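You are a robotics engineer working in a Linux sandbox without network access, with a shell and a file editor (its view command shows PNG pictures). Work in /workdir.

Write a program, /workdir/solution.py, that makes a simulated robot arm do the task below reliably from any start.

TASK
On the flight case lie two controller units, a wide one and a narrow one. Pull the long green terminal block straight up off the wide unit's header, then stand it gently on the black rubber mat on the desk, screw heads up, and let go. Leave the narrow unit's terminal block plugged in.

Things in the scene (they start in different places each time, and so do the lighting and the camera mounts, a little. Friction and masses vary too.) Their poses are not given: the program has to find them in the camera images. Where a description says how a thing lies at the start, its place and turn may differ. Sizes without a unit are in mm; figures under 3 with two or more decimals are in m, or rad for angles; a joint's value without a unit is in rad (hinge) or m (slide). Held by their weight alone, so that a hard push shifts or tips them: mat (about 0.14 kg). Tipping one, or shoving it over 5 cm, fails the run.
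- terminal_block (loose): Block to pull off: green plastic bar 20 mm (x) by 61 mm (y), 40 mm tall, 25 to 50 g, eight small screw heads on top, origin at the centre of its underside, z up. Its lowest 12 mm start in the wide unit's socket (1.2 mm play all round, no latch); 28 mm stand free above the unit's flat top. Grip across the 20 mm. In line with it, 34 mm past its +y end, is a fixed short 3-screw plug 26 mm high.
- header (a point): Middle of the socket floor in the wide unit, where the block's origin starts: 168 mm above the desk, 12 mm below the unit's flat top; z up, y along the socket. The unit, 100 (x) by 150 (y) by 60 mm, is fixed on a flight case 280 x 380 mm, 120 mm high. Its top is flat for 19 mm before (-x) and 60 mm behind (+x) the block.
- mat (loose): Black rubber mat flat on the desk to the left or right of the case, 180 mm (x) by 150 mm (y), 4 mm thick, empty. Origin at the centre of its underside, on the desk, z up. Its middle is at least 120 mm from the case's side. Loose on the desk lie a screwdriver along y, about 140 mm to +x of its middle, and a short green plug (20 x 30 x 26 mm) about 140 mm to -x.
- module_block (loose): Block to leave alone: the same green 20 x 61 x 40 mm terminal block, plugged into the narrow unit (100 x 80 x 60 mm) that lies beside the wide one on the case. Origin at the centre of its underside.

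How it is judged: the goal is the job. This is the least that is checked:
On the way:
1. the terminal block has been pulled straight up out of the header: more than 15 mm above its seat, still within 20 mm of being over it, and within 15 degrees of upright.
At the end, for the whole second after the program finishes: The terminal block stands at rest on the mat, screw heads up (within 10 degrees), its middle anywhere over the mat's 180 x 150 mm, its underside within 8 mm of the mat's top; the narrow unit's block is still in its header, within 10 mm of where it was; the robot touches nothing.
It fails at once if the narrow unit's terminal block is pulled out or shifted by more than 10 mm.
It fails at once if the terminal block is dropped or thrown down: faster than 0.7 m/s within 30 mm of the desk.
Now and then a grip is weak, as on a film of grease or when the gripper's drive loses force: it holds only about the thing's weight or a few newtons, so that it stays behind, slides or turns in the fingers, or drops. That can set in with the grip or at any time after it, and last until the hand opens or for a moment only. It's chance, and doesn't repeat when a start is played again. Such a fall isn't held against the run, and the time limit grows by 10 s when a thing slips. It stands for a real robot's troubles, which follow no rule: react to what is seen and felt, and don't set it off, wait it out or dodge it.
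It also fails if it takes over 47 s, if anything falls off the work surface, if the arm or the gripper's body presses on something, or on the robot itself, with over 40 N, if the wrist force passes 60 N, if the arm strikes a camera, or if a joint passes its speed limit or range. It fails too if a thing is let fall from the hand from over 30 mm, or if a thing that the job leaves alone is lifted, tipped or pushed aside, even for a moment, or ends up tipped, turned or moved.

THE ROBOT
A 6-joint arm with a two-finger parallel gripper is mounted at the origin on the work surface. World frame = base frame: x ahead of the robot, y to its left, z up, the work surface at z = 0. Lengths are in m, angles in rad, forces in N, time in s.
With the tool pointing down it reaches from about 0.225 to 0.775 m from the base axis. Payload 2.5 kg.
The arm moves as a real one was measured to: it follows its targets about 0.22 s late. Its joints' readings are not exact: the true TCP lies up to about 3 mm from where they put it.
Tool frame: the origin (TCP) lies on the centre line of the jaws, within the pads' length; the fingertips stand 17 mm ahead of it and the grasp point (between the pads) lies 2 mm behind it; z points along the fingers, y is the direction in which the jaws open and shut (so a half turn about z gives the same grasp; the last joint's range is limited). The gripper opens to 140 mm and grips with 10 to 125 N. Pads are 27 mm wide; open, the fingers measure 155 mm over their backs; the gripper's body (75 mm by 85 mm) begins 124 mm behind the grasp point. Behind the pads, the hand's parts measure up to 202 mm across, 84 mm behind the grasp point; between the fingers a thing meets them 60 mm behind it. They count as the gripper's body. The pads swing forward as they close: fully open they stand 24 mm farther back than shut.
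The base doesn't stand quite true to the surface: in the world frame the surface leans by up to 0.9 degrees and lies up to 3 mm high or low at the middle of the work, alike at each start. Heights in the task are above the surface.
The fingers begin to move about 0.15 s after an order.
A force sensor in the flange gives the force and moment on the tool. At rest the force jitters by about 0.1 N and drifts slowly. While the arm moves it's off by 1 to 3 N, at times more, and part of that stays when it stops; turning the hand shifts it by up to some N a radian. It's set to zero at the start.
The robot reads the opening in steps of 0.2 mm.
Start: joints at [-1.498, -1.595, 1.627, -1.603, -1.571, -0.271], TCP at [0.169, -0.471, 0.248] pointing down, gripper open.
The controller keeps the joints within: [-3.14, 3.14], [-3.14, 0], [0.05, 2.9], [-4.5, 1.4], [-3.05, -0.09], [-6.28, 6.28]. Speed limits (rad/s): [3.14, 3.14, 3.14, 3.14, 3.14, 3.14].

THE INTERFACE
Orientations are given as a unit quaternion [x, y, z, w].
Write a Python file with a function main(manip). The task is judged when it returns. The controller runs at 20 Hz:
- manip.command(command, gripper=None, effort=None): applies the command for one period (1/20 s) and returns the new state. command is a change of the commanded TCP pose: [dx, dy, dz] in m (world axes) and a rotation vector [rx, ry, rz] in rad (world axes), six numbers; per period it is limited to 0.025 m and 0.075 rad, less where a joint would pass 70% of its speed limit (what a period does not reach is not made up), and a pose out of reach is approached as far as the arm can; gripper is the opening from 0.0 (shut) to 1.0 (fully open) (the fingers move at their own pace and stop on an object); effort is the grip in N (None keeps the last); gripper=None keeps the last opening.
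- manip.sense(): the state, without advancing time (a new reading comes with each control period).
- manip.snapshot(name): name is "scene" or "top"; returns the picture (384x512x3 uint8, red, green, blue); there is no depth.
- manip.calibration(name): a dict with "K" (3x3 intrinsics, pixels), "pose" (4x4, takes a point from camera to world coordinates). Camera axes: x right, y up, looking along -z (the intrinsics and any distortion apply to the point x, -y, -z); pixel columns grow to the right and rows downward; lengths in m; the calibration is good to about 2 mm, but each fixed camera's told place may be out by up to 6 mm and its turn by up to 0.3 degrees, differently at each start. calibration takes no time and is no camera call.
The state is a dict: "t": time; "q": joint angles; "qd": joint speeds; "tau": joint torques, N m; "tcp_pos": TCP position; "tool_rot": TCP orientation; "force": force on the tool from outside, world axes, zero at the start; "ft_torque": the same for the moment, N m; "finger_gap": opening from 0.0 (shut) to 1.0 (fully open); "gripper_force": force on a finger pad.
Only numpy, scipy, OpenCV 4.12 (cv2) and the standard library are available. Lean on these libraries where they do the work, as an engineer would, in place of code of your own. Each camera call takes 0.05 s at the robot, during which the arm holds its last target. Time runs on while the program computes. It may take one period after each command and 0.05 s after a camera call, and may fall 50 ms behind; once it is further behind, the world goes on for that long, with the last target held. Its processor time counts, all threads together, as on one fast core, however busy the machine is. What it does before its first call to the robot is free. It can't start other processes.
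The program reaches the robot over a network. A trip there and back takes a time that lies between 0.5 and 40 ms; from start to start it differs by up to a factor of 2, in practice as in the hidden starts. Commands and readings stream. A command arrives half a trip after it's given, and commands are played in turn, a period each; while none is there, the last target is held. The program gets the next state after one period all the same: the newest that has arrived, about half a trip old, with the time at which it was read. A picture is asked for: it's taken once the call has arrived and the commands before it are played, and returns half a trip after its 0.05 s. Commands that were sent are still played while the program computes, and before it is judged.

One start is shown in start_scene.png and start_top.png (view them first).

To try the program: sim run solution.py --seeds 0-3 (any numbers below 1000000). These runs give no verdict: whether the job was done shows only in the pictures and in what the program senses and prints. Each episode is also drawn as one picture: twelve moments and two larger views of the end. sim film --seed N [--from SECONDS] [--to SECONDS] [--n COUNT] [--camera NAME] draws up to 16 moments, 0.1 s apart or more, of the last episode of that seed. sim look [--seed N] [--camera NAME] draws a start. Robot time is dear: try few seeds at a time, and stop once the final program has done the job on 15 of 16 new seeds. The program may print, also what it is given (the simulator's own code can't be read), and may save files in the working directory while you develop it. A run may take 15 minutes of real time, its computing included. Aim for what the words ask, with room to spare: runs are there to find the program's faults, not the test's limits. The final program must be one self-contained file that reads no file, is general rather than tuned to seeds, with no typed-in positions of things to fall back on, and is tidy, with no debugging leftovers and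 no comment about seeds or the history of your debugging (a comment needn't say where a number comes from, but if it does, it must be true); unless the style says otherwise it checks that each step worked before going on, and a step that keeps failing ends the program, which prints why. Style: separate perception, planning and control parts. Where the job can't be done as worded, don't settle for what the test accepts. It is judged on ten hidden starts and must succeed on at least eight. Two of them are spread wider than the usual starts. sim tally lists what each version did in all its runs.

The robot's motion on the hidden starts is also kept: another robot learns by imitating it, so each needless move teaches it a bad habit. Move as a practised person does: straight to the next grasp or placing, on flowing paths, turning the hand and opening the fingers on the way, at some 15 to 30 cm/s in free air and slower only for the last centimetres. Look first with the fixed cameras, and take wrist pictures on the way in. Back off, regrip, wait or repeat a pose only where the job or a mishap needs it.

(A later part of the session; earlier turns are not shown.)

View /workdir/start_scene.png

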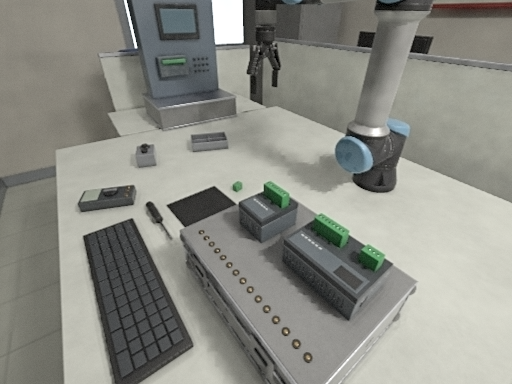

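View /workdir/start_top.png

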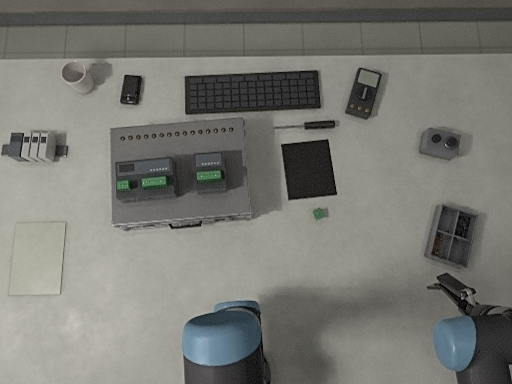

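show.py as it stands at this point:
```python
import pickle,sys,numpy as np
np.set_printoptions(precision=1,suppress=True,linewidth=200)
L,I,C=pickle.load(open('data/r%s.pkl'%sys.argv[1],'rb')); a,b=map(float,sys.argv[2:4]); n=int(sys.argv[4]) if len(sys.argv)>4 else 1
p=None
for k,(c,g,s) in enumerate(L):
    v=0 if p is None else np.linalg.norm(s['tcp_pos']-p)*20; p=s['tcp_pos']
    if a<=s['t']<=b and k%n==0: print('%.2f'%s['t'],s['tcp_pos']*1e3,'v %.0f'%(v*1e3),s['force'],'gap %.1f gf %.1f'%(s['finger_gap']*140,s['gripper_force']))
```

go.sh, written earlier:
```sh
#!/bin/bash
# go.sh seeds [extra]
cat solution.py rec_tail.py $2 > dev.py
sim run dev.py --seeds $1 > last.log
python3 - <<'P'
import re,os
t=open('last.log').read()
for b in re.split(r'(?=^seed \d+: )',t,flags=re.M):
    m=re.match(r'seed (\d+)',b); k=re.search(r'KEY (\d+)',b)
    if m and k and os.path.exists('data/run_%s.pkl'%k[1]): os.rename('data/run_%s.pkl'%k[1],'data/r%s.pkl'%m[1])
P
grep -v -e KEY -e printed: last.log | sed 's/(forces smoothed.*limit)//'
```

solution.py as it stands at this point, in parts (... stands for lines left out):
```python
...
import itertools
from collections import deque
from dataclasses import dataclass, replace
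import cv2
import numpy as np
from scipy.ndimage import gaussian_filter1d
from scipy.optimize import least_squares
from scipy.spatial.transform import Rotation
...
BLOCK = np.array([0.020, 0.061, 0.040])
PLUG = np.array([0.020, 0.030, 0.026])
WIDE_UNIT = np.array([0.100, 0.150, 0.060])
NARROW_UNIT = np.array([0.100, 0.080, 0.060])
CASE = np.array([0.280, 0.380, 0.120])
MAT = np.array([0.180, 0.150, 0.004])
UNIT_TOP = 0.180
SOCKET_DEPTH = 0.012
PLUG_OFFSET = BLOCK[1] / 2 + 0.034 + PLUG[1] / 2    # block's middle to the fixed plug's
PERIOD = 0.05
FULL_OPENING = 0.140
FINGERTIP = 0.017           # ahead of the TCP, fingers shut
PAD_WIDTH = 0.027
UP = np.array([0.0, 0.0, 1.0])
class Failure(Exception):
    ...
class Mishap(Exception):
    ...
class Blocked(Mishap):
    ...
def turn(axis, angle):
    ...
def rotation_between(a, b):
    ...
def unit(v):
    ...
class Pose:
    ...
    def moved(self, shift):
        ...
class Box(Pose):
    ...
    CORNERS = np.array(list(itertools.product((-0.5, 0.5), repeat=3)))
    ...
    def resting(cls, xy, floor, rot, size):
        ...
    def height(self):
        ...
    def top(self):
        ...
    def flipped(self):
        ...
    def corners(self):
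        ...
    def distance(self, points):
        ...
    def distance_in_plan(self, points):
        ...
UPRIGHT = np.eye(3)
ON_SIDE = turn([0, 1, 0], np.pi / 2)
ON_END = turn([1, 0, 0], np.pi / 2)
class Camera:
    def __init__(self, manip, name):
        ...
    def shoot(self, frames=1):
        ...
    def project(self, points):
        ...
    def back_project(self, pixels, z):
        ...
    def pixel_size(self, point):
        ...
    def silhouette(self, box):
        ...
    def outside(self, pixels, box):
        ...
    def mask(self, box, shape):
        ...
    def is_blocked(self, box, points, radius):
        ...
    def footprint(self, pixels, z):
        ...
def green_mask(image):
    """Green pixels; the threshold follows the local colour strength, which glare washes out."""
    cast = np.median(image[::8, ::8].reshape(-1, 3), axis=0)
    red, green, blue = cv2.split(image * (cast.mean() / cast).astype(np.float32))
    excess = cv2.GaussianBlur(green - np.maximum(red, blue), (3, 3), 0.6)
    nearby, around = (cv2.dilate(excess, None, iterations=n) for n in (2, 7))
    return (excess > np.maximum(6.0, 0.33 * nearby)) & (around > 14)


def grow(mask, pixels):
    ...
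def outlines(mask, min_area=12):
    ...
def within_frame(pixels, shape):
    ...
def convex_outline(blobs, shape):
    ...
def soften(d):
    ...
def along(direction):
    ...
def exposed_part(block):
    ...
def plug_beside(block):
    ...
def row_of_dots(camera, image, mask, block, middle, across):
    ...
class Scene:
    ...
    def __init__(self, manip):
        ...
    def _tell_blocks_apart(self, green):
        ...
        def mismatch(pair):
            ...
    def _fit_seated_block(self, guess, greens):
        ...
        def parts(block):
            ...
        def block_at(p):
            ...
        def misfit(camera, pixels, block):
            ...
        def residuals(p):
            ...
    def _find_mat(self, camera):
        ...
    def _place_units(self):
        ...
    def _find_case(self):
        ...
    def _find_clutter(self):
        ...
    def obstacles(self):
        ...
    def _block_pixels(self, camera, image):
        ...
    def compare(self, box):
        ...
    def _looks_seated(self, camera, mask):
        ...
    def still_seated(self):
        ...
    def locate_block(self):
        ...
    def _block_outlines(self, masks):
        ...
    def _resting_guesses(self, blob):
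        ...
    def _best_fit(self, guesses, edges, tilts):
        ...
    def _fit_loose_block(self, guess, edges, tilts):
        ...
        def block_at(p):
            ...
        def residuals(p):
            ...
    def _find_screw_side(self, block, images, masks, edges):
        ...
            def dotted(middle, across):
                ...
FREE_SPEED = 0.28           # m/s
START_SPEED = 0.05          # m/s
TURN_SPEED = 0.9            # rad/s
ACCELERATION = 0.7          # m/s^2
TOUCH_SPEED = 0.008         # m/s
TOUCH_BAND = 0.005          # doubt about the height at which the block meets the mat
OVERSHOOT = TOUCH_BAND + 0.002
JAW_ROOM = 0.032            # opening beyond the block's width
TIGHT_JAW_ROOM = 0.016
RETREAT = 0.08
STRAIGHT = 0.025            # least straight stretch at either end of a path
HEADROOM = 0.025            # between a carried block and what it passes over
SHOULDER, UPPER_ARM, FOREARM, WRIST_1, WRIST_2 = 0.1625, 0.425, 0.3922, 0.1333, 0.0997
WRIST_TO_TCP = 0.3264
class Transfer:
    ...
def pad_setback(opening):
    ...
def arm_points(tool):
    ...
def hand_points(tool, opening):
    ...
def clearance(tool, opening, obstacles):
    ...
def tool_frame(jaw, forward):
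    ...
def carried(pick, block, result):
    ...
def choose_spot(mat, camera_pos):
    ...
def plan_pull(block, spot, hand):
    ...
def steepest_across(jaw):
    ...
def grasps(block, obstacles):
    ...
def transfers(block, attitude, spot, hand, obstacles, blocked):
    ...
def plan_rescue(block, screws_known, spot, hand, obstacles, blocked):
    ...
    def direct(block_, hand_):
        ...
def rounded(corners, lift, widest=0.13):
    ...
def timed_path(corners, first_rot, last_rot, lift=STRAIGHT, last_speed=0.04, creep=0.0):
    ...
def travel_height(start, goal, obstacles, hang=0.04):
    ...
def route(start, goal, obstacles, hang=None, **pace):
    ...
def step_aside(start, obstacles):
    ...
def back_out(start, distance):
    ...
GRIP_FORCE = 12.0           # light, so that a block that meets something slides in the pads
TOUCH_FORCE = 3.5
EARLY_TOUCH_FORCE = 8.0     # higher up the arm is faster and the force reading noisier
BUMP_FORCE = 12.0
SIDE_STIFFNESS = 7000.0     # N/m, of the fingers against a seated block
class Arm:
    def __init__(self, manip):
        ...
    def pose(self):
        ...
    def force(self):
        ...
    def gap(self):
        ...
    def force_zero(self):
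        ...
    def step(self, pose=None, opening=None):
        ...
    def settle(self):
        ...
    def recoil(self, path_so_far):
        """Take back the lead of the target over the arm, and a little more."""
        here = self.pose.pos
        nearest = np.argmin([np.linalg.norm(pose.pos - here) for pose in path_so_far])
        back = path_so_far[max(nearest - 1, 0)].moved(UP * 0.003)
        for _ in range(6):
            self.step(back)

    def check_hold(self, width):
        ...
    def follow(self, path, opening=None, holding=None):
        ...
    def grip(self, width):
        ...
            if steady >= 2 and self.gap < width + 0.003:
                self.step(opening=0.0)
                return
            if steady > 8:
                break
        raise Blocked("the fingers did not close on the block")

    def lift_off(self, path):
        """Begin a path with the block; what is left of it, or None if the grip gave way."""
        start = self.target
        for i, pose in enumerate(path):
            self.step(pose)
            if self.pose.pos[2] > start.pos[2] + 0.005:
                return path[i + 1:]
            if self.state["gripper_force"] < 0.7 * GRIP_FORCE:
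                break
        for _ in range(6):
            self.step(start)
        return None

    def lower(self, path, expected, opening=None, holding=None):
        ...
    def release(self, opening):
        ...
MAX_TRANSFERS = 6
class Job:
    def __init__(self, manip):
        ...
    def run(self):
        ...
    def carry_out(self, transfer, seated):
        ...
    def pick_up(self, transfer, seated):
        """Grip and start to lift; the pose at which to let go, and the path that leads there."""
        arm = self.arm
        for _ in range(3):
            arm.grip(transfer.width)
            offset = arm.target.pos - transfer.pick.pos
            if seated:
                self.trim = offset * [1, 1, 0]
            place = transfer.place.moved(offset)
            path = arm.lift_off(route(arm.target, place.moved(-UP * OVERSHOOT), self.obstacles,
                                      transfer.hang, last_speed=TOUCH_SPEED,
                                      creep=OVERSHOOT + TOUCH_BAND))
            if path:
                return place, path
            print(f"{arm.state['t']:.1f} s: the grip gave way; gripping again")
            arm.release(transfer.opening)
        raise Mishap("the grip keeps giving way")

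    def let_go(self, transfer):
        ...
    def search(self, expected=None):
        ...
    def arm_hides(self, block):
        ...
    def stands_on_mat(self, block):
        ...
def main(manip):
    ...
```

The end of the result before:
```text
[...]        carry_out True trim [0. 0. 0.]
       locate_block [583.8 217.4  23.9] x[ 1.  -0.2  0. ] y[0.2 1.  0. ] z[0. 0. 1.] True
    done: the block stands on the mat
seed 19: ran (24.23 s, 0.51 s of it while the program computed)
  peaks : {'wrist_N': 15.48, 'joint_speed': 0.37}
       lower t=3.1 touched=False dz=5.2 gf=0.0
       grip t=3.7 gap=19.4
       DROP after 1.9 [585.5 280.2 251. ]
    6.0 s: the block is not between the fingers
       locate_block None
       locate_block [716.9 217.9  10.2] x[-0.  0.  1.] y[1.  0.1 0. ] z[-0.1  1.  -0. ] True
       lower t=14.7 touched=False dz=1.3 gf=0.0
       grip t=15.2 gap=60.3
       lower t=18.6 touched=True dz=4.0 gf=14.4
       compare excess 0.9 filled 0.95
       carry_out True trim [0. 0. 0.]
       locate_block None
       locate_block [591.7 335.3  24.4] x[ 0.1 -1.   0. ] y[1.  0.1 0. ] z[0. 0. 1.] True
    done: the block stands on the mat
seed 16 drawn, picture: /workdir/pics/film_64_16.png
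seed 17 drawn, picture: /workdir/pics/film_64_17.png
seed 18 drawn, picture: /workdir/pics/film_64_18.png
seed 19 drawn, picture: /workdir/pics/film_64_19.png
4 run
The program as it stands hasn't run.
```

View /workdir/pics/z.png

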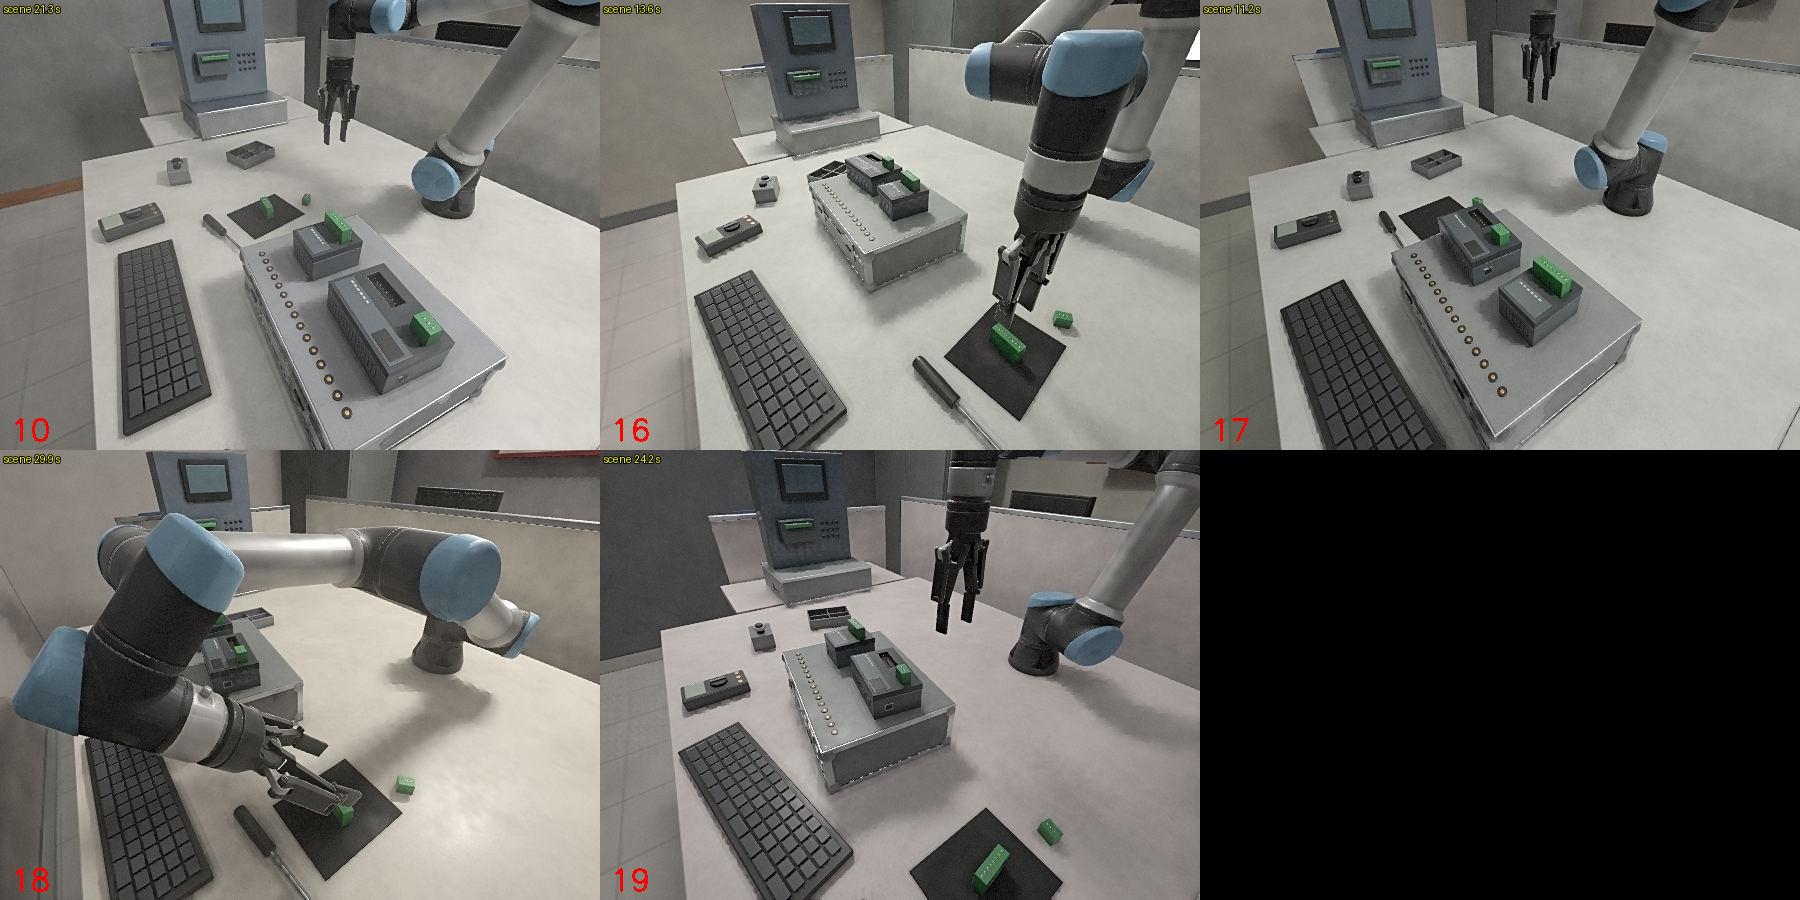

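```bash
cd /workdir; python3 show.py 16 2.4 6.3 2; python3 - <<'E'
import pickle,numpy as np,cv2,solution as S
L,I,C=pickle.load(open('data/r17.pkl','rb')); tops=[x[2] for x in I if x[1]=='top']
im=tops[-1]; cv2.imwrite('pics/z.png',cv2.resize(im[60:280,60:400],None,fx=4,fy=4,interpolation=cv2.INTER_CUBIC)[...,::-1])
print([(b.mean(0).round(),len(b)) for b in S.outlines(S.green_mask(im.astype(np.float32)),1)])
E
```

View /workdir/pics/z.png

```text
2.42 [ 424.4 -314.7  205.8] v 4 [-2.1  0.2  0. ] gap 37.2 gf 0.0
2.52 [ 424.4 -314.6  205.6] v 2 [-0.3  0.3  0.8] gap 27.3 gf 0.9
2.62 [ 426.4 -314.7  206.4] v 14 [13.5 -0.4  3. ] gap 20.0 gf 13.2
2.73 [ 426.7 -314.7  206.3] v 5 [ 8.4 -0.1  4.4] gap 20.0 gf 12.0
2.83 [ 427.7 -314.6  205.9] v 11 [ 4.3 -0.3  0.2] gap 19.8 gf 8.4
2.92 [ 428.1 -314.5  205.5] v 5 [-0.1  0.2 -0. ] gap 20.2 gf 1.8
3.02 [ 428.5 -314.6  205.4] v 4 [-0.9  0.1 -0. ] gap 20.0 gf 1.4
3.12 [ 428.7 -314.6  205.9] v 8 [-1.6  0.3  0.1] gap 19.8 gf 2.5
3.23 [ 428.8 -314.6  205.9] v 2 [-1.8  0.1  0.1] gap 19.8 gf 2.5
3.33 [ 428.9 -314.6  205.6] v 2 [-1.8  0.3  0.1] gap 19.8 gf 2.5
3.42 [ 428.9 -314.6  205.5] v 1 [-1.7  0.1  0.4] gap 19.8 gf 2.5
3.52 [ 428.9 -314.6  205.4] v 1 [-1.6  0.2 -0. ] gap 29.8 gf 0.0
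3.62 [ 428.9 -314.6  205.4] v 0 [-1.6  0.1 -0.1] gap 24.0 gf 0.0
3.73 [ 428.9 -314.6  205.4] v 0 [-1.6  0.2 -0.2] gap 24.0 gf 0.0
3.83 [ 428.9 -314.6  205.4] v 2 [-1.7  0.   0.3] gap 29.3 gf 0.0
3.92 [ 428.9 -314.6  205.4] v 0 [-1.6 -0.2  0.5] gap 51.3 gf 0.0
4.03 [ 428.9 -314.6  205.4] v 0 [-1.5 -0.1  0.4] gap 51.9 gf 0.0
4.12 [ 428.9 -314.6  205.4] v 0 [-1.5 -0.1  0.5] gap 46.7 gf 0.0
4.22 [ 428.9 -314.6  205.4] v 0 [-1.5 -0.1  0.3] gap 36.6 gf 0.0
4.33 [ 428.9 -314.6  205.4] v 0 [-1.3  0.3  0.2] gap 26.5 gf 0.0
4.42 [ 429.  -314.6  205.5] v 3 [-1.5  0.1  0. ] gap 19.5 gf 12.4
4.53 [ 428.9 -314.6  205.5] v 0 [-1.7  0.1  0.7] gap 19.5 gf 12.5
4.62 [ 428.9 -314.6  205.5] v 0 [-1.8 -0.1  1. ] gap 19.5 gf 12.5
4.72 [ 428.9 -314.5  206.2] v 13 [-1.5  0.1 -0.5] gap 19.5 gf 12.4
4.83 [ 428.9 -314.5  209.9] v 45 [-1.1  0.3 -0.4] gap 19.8 gf 2.7
4.92 [ 429.1 -314.7  211.3] v 10 [-1.9  0.3 -0.1] gap 19.1 gf 17.7
5.03 [ 429.1 -315.1  209.2] v 17 [-3.4 -2.7 12.7] gap 19.2 gf 19.0
5.12 [ 429.2 -315.4  208.7] v 2 [-8.4  3.3 30.7] gap 19.2 gf 20.8
5.22 [ 429.3 -315.4  208.6] v 1 [-9.7  6.  37.8] gap 19.2 gf 21.5
5.33 [ 428.9 -314.6  206. ] v 23 [-1.9 -0.   0.1] gap 41.5 gf 0.0
5.42 [ 428.9 -314.6  205.5] v 3 [-1.2 -0.4  0.6] gap 51.9 gf 0.0
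5.53 [ 428.9 -314.6  205.4] v 1 [-1.4 -0.3  0.6] gap 51.9 gf 0.0
5.62 [ 428.9 -314.6  205.4] v 0 [-1.3 -0.4  0.7] gap 41.5 gf 0.0
5.72 [ 428.9 -314.6  205.4] v 0 [-1.4 -0.4  0.7] gap 31.6 gf 0.0
5.83 [ 428.9 -314.6  205.4] v 0 [-1.3 -0.4  0.7] gap 21.5 gf 0.0
5.92 [ 428.9 -314.6  205.5] v 1 [-1.3  0.2  1.5] gap 19.5 gf 12.3
6.03 [ 428.9 -314.6  205.5] v 0 [-1.3  0.2  1.4] gap 19.5 gf 12.3
6.12 [ 428.9 -314.5  205.6] v 3 [-1.7  0.1 -0.4] gap 19.5 gf 12.2
6.22 [ 428.9 -314.5  207.6] v 29 [-1.9 -0.2 -1.1] gap 19.5 gf 12.2
[(array([166., 155.]), 66), (array([214., 154.]), 41), (array([337., 227.]), 36)]
```

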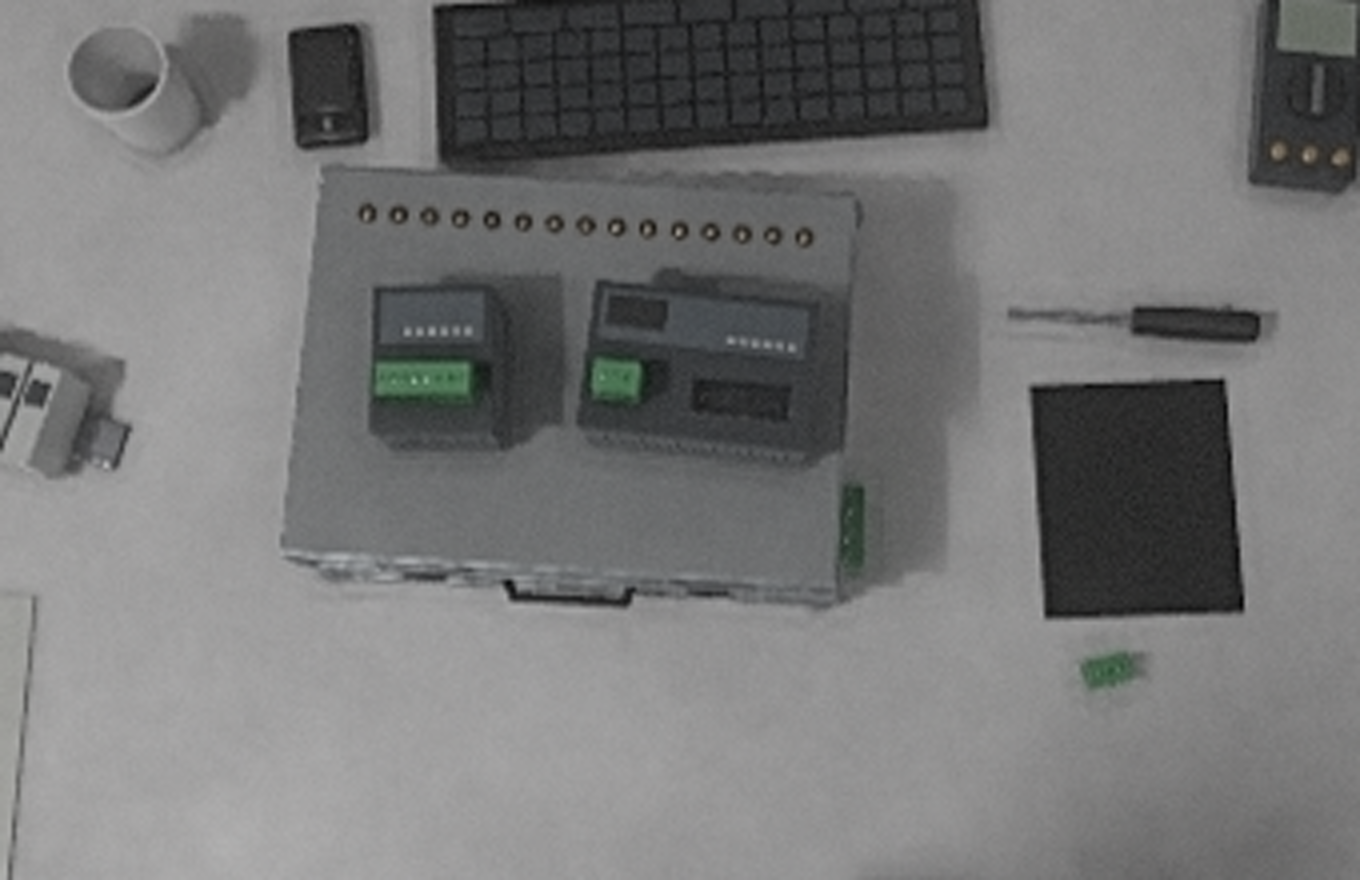

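```bash
cd /workdir; cp solution.py old.py; python3 - <<'E'
t=open('solution.py').read()
def rep(a,b):
    global t
    assert t.count(a)==1,a
    t=t.replace(a,b)
rep("""    nearby, around = (cv2.dilate(excess, None, iterations=n) for n in (2, 7))
    return (excess > np.maximum(6.0, 0.33 * nearby)) & (around > 14)
""","""    nearby = cv2.dilate(excess, None, iterations=2)
    surely = excess > np.clip(0.16 * green, 9.0, 14.0)
    return (excess > np.maximum(6.0, 0.33 * nearby)) & grow(surely, 7)
""")
rep('''    def lift_off(self, path):
        """Begin a path with the block; what is left of it, or None if the grip gave way."""''','''    def lift_off(self, path, opening):
        """Begin a path with the block and return what is left of it.

        If the grip gives way, open the hand, go back to the grip pose and return None.
        """''')
rep("""        for _ in range(6):
            self.step(start)
        return None""","""        rise = min(self.target.pos[2], self.pose.pos[2] + 0.003) - start.pos[2]
        self.step(start.moved(UP * rise), opening)
        self.release(opening)
        self.step(start)
        return None""")
rep("""            path = arm.lift_off(route(arm.target, place.moved(-UP * OVERSHOOT), self.obstacles,
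                                      transfer.hang, last_speed=TOUCH_SPEED,
                                      creep=OVERSHOOT + TOUCH_BAND))
""","""            path = route(arm.target, place.moved(-UP * OVERSHOOT), self.obstacles, transfer.hang,
                         last_speed=TOUCH_SPEED, creep=OVERSHOOT + TOUCH_BAND)
            path = arm.lift_off(path, transfer.opening)
""")
rep("""gripping again")
            arm.release(transfer.opening)
""","""gripping again")
""")
open('solution.py','w').write(t)
E
python3 - <<'E'
import pickle,glob,numpy as np, solution as S, old as O
np.set_printoptions(precision=1,suppress=True)
for f in sorted(glob.glob('data/r[0-9]*.pkl')):
    L,I,C=pickle.load(open(f,'rb'))
    class M:
        def calibration(s,n): return C[n]
        def snapshot(s,n): return [x[2] for x in I if x[1]==n][0]
    a,b=S.Scene(M()),O.Scene(M())
    print(f[5:],(a.seat.pos-b.seat.pos)*1e3,[len(S.outlines(S.green_mask(x[2].astype('f'))))-len(O.outlines(O.green_mask(x[2].astype('f')))) for x in I[:2]+I[-3:]])
E
python3 looks.py 17
cat > weak.py <<'E'
_cmd=_Rec.command
def _c(s,c,g=None,e=None):
    st=_cmd(s,c,g,e)
    if st['gripper_force']>5 and not hasattr(s,'z0'): s.z0=st['tcp_pos'][2]
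    if hasattr(s,'z0') and not hasattr(s,'did') and st['tcp_pos'][2]>s.z0+.002:
        s.did=1; st=dict(st,gripper_force=2.)
    return st
_Rec.command=_c
E
./go.sh 16-16 weak.py; python3 show.py 16 2.9 4.8 2;  ./go.sh 17-17 drop.py
```

```text
r0.pkl [0. 0. 0.] [0, 0, 0, 0, 0]
r1.pkl [0. 0. 0.] [0, 0, 0, 0, 0]
r10.pkl [0. 0. 0.] [0, 0, 0, 0, 0]
r11.pkl [0. 0. 0.] [0, 0, 0, 0, 0]
r12.pkl [0. 0. 0.] [0, 0, 0, 0, 0]
r13.pkl [0. 0. 0.] [0, 0, 0, 0, 0]
r14.pkl [0. 0. 0.] [0, 0, 0, 0, 0]
r15.pkl [0. 0. 0.] [0, 0, 0, 0, 0]
r16.pkl [0. 0. 0.] [0, 0, 0, 0, 0]
r17.pkl [0. 0. 0.] [0, 0, 0, 0, 1]
r18.pkl [0. 0. 0.] [0, 0, 0, 0, 0]
r19.pkl [0. 0. 0.] [0, 0, 0, 0, 0]
r2.pkl [0. 0. 0.] [0, 0, 0, 0, 0]
r3.pkl [0. 0. 0.] [0, 0, 0, 0, 0]
r4.pkl [0. 0. 0.] [0, 0, 0, 0, 0]
r5.pkl [0. 0. 0.] [0, 0, 0, 0, 0]
r6.pkl [0. 0. 0.] [0, 0, 0, 0, 0]
r7.pkl [0. 0. 0.] [0, 0, 0, 0, 0]
r8.pkl [0. 0. 0.] [0, 0, 0, 0, 0]
r9.pkl [0. 0. 0.] [0, 0, 0, 0, 0]
17 5.6 None
17 7.8 None
17 9.6 None
seed 16: ran (11.72 s, 0.07 s of it while the program computed)
  peaks : {'wrist_N': 15.64, 'joint_speed': 0.32}
       lower t=2.1 touched=False dz=5.1 gf=0.0
       grip t=3.0 gap=19.5
    3.6 s: the grip gave way; gripping again
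       grip t=4.2 gap=19.5
       lower t=9.3 touched=True dz=-3.0 gf=13.8
       compare excess 2.8 filled 0.90
       carry_out True trim [4.7 0.1 0. ]
    done: the block stands on the mat
seed 16 drawn, picture: /workdir/pics/film_65_16.png
1 run
2.92 [ 428.3 -314.6  205.6] v 5 [0.7 0.2 1. ] gap 19.5 gf 11.7
3.02 [ 428.6 -314.6  205.5] v 3 [-1.7  0.2  1. ] gap 19.5 gf 11.8
3.12 [ 428.8 -314.5  206.2] v 13 [-1.6  0.3 -0.8] gap 19.5 gf 11.7
3.23 [ 428.9 -314.5  209.9] v 45 [-2.5 -0.1 -1. ] gap 19.5 gf 11.7
3.33 [ 429.2 -314.7  215.8] v 57 [-2.1  0.3  1. ] gap 19.5 gf 11.7
3.42 [ 429.2 -314.7  215.6] v 14 [-2.   0.2  0.2] gap 29.4 gf 0.0
3.52 [ 429.1 -314.6  214.2] v 12 [-1.9  0.1 -0.2] gap 51.3 gf 0.0
3.62 [ 429.1 -314.6  213.1] v 14 [-1.8 -0.1  0.9] gap 51.9 gf 0.0
3.73 [ 429.1 -314.6  209.7] v 34 [-1.7 -0.1  0.2] gap 51.9 gf 0.0
3.83 [ 429.1 -314.6  207.3] v 20 [-1.8 -0.3  0.6] gap 42.2 gf 0.0
3.92 [ 429.1 -314.6  206.2] v 9 [-1.7 -0.4  0.7] gap 32.2 gf 0.0
4.03 [ 429.1 -314.6  205.7] v 4 [-1.7 -0.1  0.6] gap 22.2 gf 0.0
4.12 [ 429.1 -314.6  205.7] v 0 [-2.3  0.4  3.7] gap 19.5 gf 12.7
4.22 [ 429.1 -314.6  205.7] v 0 [-2.5  0.6  4.2] gap 19.5 gf 12.7
4.33 [ 429.1 -314.6  205.8] v 2 [-1.4  0.2 -0.3] gap 19.5 gf 12.3
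4.42 [ 429.  -314.5  207.7] v 28 [-2.   0.1 -0.4] gap 19.5 gf 12.3
4.53 [ 429.  -314.5  212.9] v 61 [-1.7 -0.4 -1.5] gap 19.5 gf 12.3
4.62 [ 429.1 -314.4  221.7] v 97 [-2.2 -1.1 -1.1] gap 19.5 gf 12.3
4.72 [ 429.4 -312.3  233.2] v 122 [-1.8 -0.8 -0.4] gap 19.5 gf 12.3
seed 17: ran (11.61 s, 0.47 s of it while the program computed)
  peaks : {'wrist_N': 6.89, 'joint_speed': 0.31}
       lower t=3.2 touched=False dz=5.2 gf=0.0
       grip t=3.9 gap=19.5
       DROP after 0.9 [550.4 -38.2 259.8]
    5.1 s: the block is not between the fingers
       locate_block None
       locate_block None
       locate_block None
    stopped: the block is nowhere to be seen
seed 17 drawn, picture: /workdir/pics/film_66_17.png
1 run
Traceback (most recent call last):
  File "/workdir/looks.py", line 27, in <module>
    cv2.imwrite('pics/z.png',np.vstack([np.hstack(T[k:k+6]) for k in range(0,len(T),6)])[...,::-1])
                             ~~~~~~~~~^^^^^^^^^^^^^^^^^^^^^^^^^^^^^^^^^^^^^^^^^^^^^^^^^^
ValueError: need at least one array to concatenate
```

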